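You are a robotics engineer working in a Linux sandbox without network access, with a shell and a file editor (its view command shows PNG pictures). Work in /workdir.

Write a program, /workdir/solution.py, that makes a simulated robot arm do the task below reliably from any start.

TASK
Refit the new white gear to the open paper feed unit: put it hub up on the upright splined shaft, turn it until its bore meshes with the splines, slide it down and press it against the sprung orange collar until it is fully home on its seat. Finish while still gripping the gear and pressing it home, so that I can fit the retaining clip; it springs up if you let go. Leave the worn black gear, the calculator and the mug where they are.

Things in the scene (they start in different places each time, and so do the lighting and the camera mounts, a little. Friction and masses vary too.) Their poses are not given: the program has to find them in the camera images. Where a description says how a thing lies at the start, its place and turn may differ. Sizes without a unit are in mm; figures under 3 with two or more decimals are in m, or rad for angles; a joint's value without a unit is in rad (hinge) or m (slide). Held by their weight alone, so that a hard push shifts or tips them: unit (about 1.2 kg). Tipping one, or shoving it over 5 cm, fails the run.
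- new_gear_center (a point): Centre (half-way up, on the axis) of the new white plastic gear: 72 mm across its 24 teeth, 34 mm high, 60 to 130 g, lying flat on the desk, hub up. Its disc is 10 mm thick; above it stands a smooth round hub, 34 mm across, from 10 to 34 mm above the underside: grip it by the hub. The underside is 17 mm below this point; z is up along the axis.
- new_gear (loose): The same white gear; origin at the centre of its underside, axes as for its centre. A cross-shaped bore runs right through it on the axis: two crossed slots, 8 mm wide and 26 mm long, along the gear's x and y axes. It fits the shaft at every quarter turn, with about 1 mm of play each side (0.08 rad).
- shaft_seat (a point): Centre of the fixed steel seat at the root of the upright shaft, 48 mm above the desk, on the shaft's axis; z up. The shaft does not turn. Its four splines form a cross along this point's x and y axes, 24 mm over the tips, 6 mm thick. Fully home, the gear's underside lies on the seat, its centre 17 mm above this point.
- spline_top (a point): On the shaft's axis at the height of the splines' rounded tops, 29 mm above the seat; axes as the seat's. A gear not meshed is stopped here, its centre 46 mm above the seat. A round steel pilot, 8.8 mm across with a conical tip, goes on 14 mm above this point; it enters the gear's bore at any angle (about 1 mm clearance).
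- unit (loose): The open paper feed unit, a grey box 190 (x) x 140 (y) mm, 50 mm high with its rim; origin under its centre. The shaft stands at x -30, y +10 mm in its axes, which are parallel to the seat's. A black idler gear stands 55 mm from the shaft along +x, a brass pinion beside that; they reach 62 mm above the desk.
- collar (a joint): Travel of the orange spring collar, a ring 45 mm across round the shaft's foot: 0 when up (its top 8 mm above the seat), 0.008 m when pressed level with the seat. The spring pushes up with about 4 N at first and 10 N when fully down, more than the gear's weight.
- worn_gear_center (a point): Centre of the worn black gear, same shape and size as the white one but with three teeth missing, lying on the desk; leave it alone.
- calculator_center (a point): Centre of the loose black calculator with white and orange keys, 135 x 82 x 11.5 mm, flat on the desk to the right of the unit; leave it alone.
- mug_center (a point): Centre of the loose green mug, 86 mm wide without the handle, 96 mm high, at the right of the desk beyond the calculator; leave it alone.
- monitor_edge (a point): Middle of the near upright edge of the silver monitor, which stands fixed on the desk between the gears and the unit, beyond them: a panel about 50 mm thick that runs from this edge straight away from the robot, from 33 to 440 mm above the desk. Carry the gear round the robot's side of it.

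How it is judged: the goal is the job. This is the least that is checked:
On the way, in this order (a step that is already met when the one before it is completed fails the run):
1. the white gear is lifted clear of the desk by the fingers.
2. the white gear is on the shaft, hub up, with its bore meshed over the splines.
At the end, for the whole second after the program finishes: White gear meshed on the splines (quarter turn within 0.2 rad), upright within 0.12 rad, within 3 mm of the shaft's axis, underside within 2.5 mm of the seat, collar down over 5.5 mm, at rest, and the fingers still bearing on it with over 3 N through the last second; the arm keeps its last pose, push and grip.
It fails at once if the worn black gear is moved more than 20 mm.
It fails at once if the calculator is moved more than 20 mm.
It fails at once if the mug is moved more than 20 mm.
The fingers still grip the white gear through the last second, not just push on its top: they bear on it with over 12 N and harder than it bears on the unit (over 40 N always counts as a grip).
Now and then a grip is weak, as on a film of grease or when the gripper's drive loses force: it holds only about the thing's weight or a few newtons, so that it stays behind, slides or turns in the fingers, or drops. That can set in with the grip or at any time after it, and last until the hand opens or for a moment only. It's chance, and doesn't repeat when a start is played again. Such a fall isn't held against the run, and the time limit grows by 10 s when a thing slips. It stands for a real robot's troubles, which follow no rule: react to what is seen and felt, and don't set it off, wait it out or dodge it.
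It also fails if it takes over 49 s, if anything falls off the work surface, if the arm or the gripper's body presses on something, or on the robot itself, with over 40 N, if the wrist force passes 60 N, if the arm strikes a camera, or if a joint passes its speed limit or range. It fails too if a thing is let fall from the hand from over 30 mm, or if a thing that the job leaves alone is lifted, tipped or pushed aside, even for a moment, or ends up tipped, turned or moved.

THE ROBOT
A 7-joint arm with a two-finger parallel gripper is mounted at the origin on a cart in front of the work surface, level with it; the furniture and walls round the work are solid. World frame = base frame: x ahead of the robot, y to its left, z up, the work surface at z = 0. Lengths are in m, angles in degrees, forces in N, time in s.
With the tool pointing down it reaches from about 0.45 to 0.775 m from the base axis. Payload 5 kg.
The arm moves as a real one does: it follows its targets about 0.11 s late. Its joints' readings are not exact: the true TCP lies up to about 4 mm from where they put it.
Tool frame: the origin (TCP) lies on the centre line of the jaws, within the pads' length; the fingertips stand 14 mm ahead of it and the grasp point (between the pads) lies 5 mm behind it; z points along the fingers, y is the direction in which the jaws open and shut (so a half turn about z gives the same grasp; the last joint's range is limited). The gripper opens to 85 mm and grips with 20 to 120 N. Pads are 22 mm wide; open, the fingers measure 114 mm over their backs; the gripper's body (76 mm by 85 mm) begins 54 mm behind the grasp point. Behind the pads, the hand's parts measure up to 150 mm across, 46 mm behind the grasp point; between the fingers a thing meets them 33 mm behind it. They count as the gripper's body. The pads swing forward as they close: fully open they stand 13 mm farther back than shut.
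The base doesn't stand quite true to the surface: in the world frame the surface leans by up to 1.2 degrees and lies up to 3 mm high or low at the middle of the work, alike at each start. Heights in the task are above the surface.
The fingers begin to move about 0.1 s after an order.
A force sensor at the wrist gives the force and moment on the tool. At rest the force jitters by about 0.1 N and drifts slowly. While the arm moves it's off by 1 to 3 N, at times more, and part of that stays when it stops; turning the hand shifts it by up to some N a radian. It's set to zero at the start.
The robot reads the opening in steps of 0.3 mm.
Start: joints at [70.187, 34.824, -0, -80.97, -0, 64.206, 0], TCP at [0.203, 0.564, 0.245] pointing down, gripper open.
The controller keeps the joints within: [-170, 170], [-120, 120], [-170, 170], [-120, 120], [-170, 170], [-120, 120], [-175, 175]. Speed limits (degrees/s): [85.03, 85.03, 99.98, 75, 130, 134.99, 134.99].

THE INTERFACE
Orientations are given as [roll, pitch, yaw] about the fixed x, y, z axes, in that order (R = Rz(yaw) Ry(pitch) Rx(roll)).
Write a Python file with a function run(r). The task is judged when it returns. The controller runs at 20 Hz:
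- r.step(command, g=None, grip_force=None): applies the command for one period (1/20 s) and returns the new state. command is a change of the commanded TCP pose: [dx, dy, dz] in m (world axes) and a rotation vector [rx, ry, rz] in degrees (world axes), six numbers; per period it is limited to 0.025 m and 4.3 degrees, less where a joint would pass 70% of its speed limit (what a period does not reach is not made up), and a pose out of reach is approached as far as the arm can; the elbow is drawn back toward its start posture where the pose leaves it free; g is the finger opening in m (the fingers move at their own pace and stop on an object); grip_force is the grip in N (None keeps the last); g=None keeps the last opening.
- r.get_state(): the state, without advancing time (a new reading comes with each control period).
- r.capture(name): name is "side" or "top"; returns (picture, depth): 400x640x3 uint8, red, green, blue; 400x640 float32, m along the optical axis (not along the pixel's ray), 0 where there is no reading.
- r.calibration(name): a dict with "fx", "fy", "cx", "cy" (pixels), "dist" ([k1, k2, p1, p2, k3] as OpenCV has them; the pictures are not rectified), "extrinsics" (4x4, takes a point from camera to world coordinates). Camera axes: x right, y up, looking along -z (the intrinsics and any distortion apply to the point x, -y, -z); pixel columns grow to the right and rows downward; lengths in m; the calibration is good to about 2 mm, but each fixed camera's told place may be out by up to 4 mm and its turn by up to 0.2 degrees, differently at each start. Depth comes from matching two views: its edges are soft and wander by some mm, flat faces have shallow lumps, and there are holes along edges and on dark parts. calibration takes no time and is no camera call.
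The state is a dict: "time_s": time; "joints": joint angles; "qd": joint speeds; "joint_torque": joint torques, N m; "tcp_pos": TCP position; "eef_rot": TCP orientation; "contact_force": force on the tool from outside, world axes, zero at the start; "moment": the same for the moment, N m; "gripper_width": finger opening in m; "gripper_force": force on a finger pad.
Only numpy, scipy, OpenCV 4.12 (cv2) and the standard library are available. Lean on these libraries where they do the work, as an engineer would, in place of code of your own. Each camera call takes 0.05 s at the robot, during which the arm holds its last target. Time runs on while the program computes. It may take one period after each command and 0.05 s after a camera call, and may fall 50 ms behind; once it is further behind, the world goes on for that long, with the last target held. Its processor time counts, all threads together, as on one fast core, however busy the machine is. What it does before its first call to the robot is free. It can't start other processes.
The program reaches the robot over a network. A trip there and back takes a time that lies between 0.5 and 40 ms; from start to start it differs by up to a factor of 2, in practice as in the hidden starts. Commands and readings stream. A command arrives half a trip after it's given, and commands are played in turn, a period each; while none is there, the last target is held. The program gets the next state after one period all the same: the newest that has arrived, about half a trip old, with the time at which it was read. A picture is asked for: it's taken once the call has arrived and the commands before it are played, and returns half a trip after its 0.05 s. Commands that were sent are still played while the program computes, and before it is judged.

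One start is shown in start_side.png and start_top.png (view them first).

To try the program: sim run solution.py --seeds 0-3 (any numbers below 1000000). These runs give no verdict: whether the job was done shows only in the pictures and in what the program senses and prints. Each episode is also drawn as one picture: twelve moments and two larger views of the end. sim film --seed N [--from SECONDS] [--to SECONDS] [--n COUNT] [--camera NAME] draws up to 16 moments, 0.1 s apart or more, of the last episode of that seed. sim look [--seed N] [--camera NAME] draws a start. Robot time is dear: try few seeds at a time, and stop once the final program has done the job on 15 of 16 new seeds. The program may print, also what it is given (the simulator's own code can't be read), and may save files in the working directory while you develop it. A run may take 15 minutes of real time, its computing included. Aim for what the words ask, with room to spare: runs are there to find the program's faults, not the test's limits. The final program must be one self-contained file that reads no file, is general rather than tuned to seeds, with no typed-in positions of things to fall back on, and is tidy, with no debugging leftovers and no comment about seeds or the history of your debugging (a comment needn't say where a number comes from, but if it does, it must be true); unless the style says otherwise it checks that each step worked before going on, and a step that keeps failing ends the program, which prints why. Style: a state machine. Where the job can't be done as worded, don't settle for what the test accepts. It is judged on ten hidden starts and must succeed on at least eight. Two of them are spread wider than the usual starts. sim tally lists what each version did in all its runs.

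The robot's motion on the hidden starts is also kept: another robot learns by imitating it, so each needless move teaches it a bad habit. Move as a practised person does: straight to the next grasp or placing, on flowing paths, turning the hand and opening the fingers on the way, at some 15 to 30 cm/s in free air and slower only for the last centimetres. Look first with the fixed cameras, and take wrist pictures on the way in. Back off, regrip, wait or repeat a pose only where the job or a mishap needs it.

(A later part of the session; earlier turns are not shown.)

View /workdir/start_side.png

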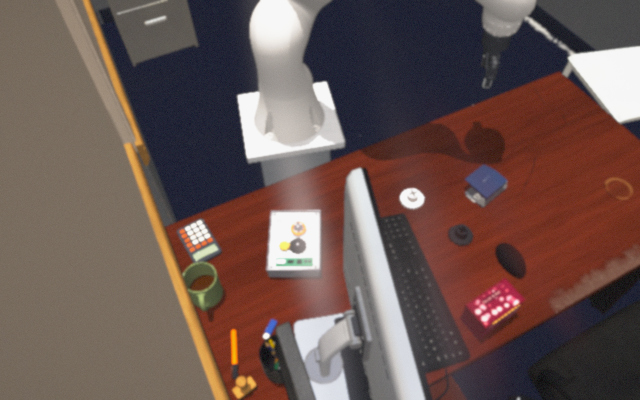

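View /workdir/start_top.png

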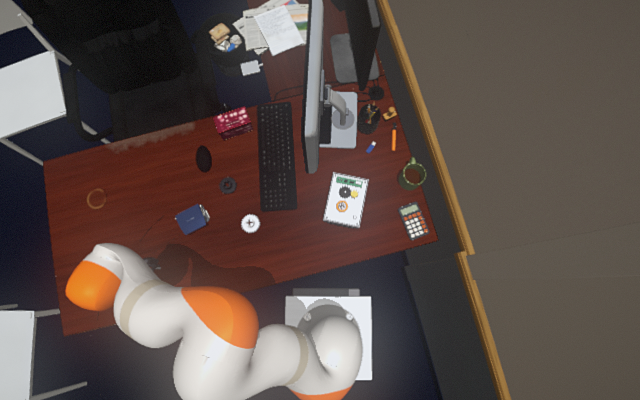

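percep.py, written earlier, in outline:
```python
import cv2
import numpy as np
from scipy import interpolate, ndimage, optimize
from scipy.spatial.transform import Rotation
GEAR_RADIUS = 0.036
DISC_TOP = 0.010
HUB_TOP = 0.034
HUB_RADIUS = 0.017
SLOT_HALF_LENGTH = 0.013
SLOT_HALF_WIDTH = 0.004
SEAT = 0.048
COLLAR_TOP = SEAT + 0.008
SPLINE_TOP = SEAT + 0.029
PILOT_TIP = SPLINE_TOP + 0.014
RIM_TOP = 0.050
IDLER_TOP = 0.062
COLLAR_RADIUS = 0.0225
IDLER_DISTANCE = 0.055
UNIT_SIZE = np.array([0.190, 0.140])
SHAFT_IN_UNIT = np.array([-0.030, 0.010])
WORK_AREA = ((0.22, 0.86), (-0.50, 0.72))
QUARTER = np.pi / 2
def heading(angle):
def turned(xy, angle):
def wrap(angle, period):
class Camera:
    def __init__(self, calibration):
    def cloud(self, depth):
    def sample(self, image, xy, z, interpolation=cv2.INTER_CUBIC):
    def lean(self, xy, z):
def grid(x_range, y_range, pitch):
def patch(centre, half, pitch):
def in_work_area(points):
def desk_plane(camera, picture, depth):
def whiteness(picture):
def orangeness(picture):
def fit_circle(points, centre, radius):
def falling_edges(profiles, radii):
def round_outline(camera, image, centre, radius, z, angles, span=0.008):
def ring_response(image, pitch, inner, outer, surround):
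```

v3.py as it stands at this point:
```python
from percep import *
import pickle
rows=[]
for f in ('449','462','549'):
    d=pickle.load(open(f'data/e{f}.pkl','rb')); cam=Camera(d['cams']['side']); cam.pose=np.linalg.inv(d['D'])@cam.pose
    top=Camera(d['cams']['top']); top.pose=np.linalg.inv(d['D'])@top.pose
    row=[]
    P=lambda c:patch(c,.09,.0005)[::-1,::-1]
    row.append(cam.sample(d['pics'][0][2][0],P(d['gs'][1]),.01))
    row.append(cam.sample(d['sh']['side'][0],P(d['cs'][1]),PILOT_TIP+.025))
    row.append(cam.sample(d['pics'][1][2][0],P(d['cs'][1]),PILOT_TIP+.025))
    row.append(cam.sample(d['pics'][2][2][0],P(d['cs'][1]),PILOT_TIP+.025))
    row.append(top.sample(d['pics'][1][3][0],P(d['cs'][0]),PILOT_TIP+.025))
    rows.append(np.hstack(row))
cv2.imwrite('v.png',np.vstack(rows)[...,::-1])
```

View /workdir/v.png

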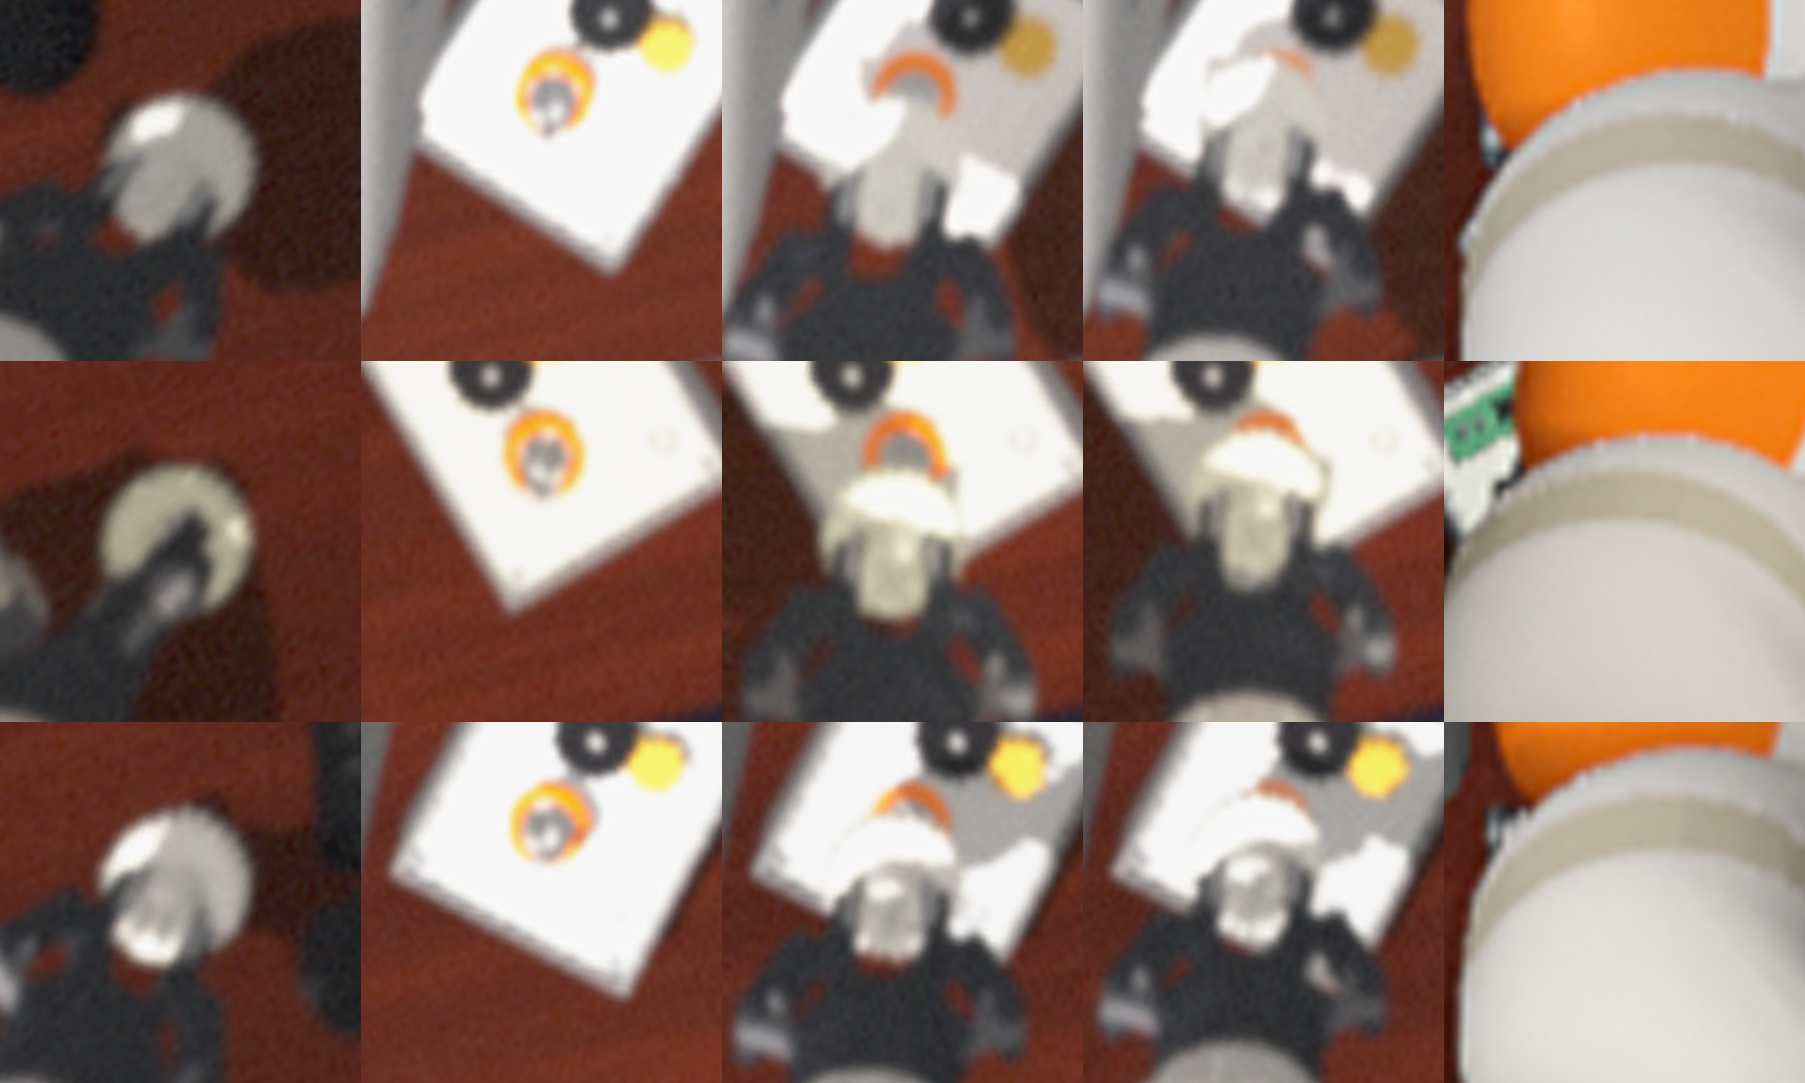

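```bash
cd /workdir; cat > v4.py <<'E'
import cv2,numpy as np
o=[]
for s,(x,y) in zip(range(3),[(890,930),(860,930),(875,955)]):
    im=cv2.imread(f'pics/film_7_{s}.png'); o.append(cv2.resize(np.clip(im[y-60:y+60,x-60:x+60]*1.4,0,255).astype('u1'),None,fx=5,fy=5,interpolation=cv2.INTER_CUBIC))
cv2.imwrite('v.png',np.hstack(o))
E
python3 v4.py; sim film --seed 1 --from 9 --to 11 --n 4 --camera side
```

View /workdir/v.png

```text
picture: /workdir/pics/part_0_1.png
```

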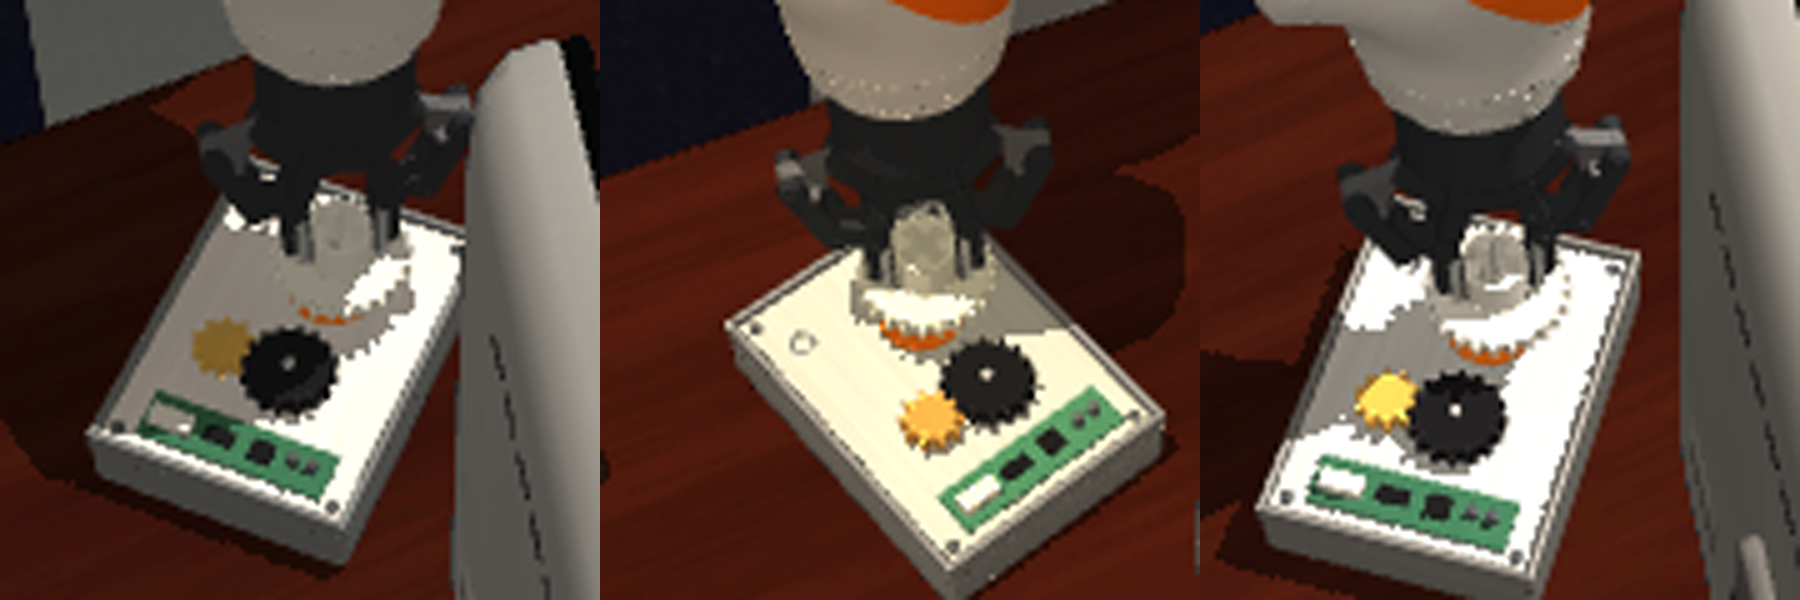

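```bash
cd /workdir; cat > v3.py <<'E'
from percep import *
import pickle
rows=[]
for f in ('449','462','549'):
    d=pickle.load(open(f'data/e{f}.pkl','rb')); Di=np.linalg.inv(d['D']); cam=Camera(d['cams']['side']); cam.pose=Di@cam.pose
    row=[]
    for k in (1,2):
        p=Di[:3,:3]@d['pics'][k][1]['tcp_pos']+Di[:3,3]
        P=patch(p[:2],.07,.00025)[::-1,::-1]
        im=cam.sample(d['pics'][k][2][0],P,p[2]-d['zg']+.01).copy()
        l=cam.lean(p[:2],p[2])
        for rad,h,col in((.036,0,(0,255,0)),(.036,.01,(255,0,0)),(.017,.034,(0,0,255))):
            q=heading(np.linspace(0,6.28,60))*rad-l*(h-.01)
            for a in q: cv2.circle(im,(int(280-a[1]/.00025),int(280-a[0]/.00025)),1,col,-1)
        row.append(im)
    rows.append(np.vstack(row))
cv2.imwrite('v.png',np.hstack(rows)[...,::-1])
E
python3 v3.py
```

View /workdir/v.png

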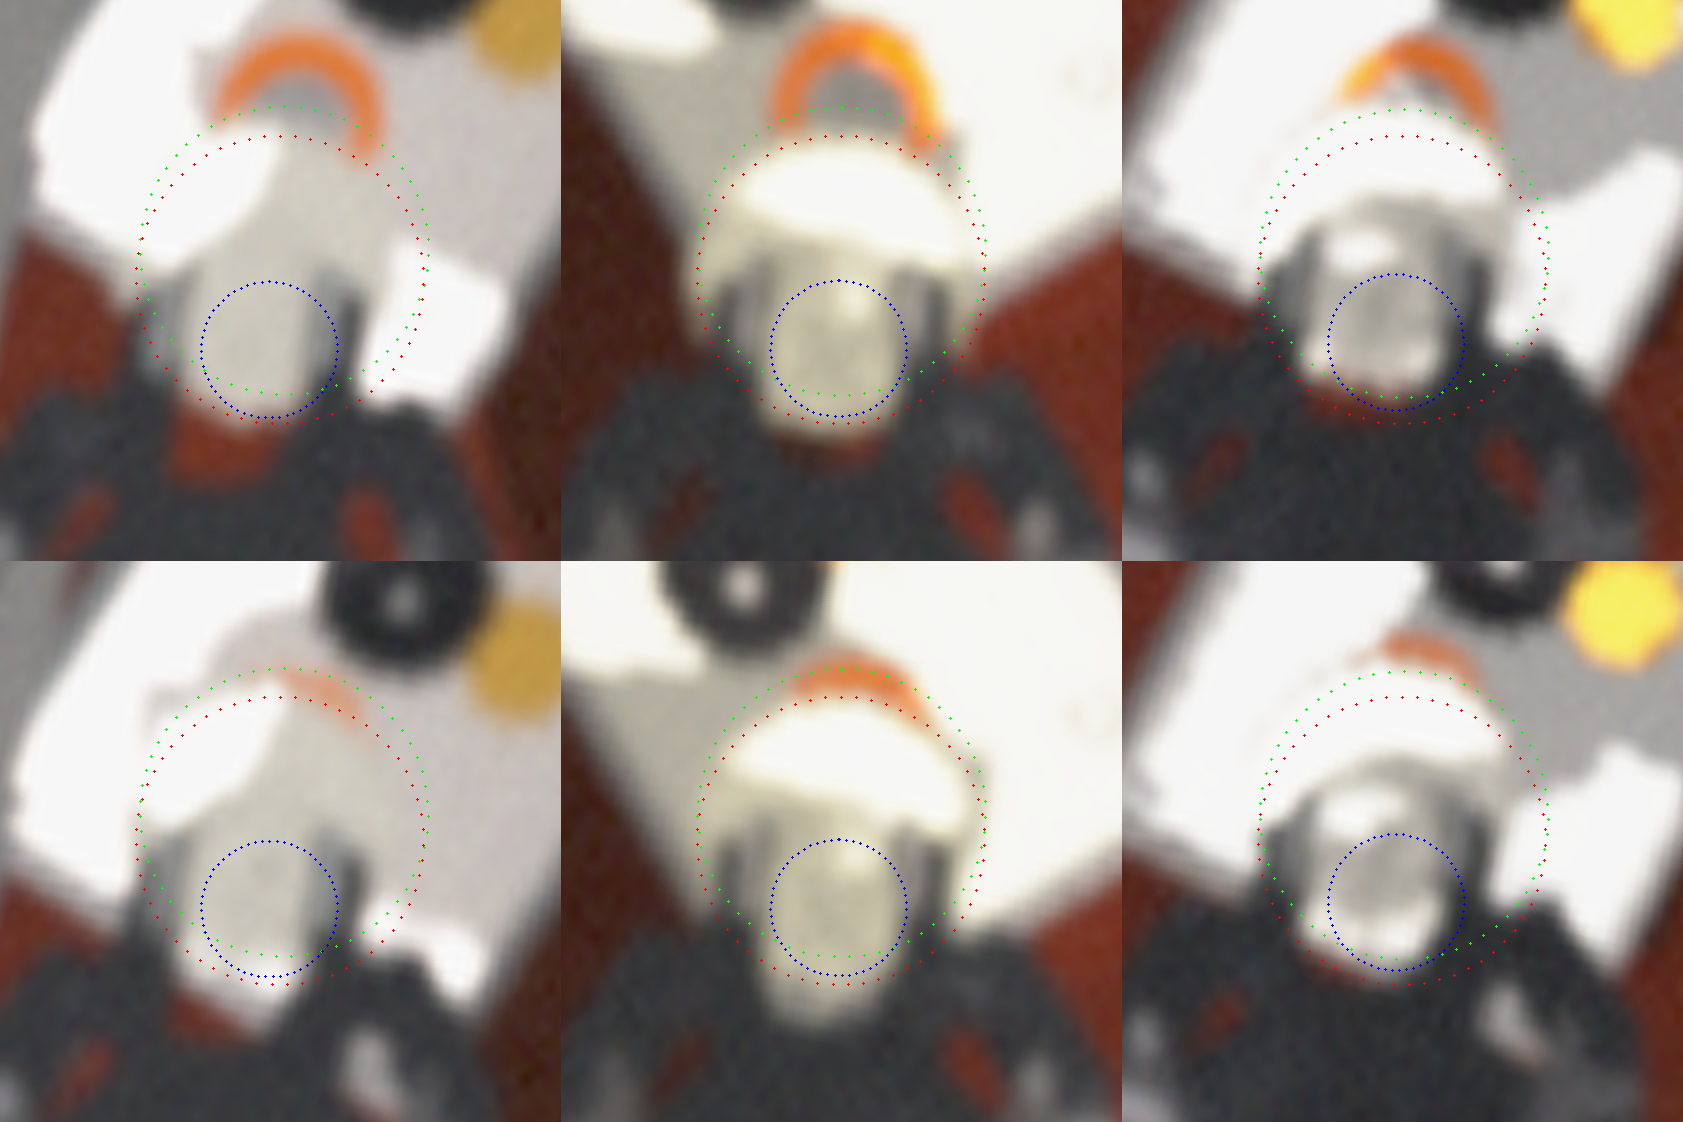

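```bash
cd /workdir; cat > v3.py <<'E'
from percep import *
import pickle
rows=[]
for f in ('449','462','549'):
    d=pickle.load(open(f'data/e{f}.pkl','rb')); Di=np.linalg.inv(d['D']); cam=Camera(d['cams']['side']); cam.pose=Di@cam.pose
    k=1
    p=Di[:3,:3]@d['pics'][k][1]['tcp_pos']+Di[:3,3]
    P=patch(p[:2]-[.02,0],.09,.0004)[::-1,::-1]; z=p[2]-d['zg']+.01
    pic,dep=d['pics'][k][2]
    im=cam.sample(pic,P,z)
    Z=cv2.resize(cam.cloud(dep)[...,2].astype('f4'),(640,400),interpolation=cv2.INTER_NEAREST)
    zz=np.nan_to_num(cam.sample(Z,P,z,cv2.INTER_NEAREST))
    c=cv2.applyColorMap(np.clip(zz/.2*255,0,255).astype('u1'),cv2.COLORMAP_JET)[...,::-1]
    f=im.astype('f4'); ch=np.clip((f[...,0]-f[...,2])/(f[...,0]+10)*255,0,255).astype('u1')
    rows.append(np.hstack([im,c,np.dstack([ch]*3),np.dstack([im[...,2]]*3)]))
cv2.imwrite('v.png',np.vstack(rows)[...,::-1])
E
python3 v3.py
```

View /workdir/v.png

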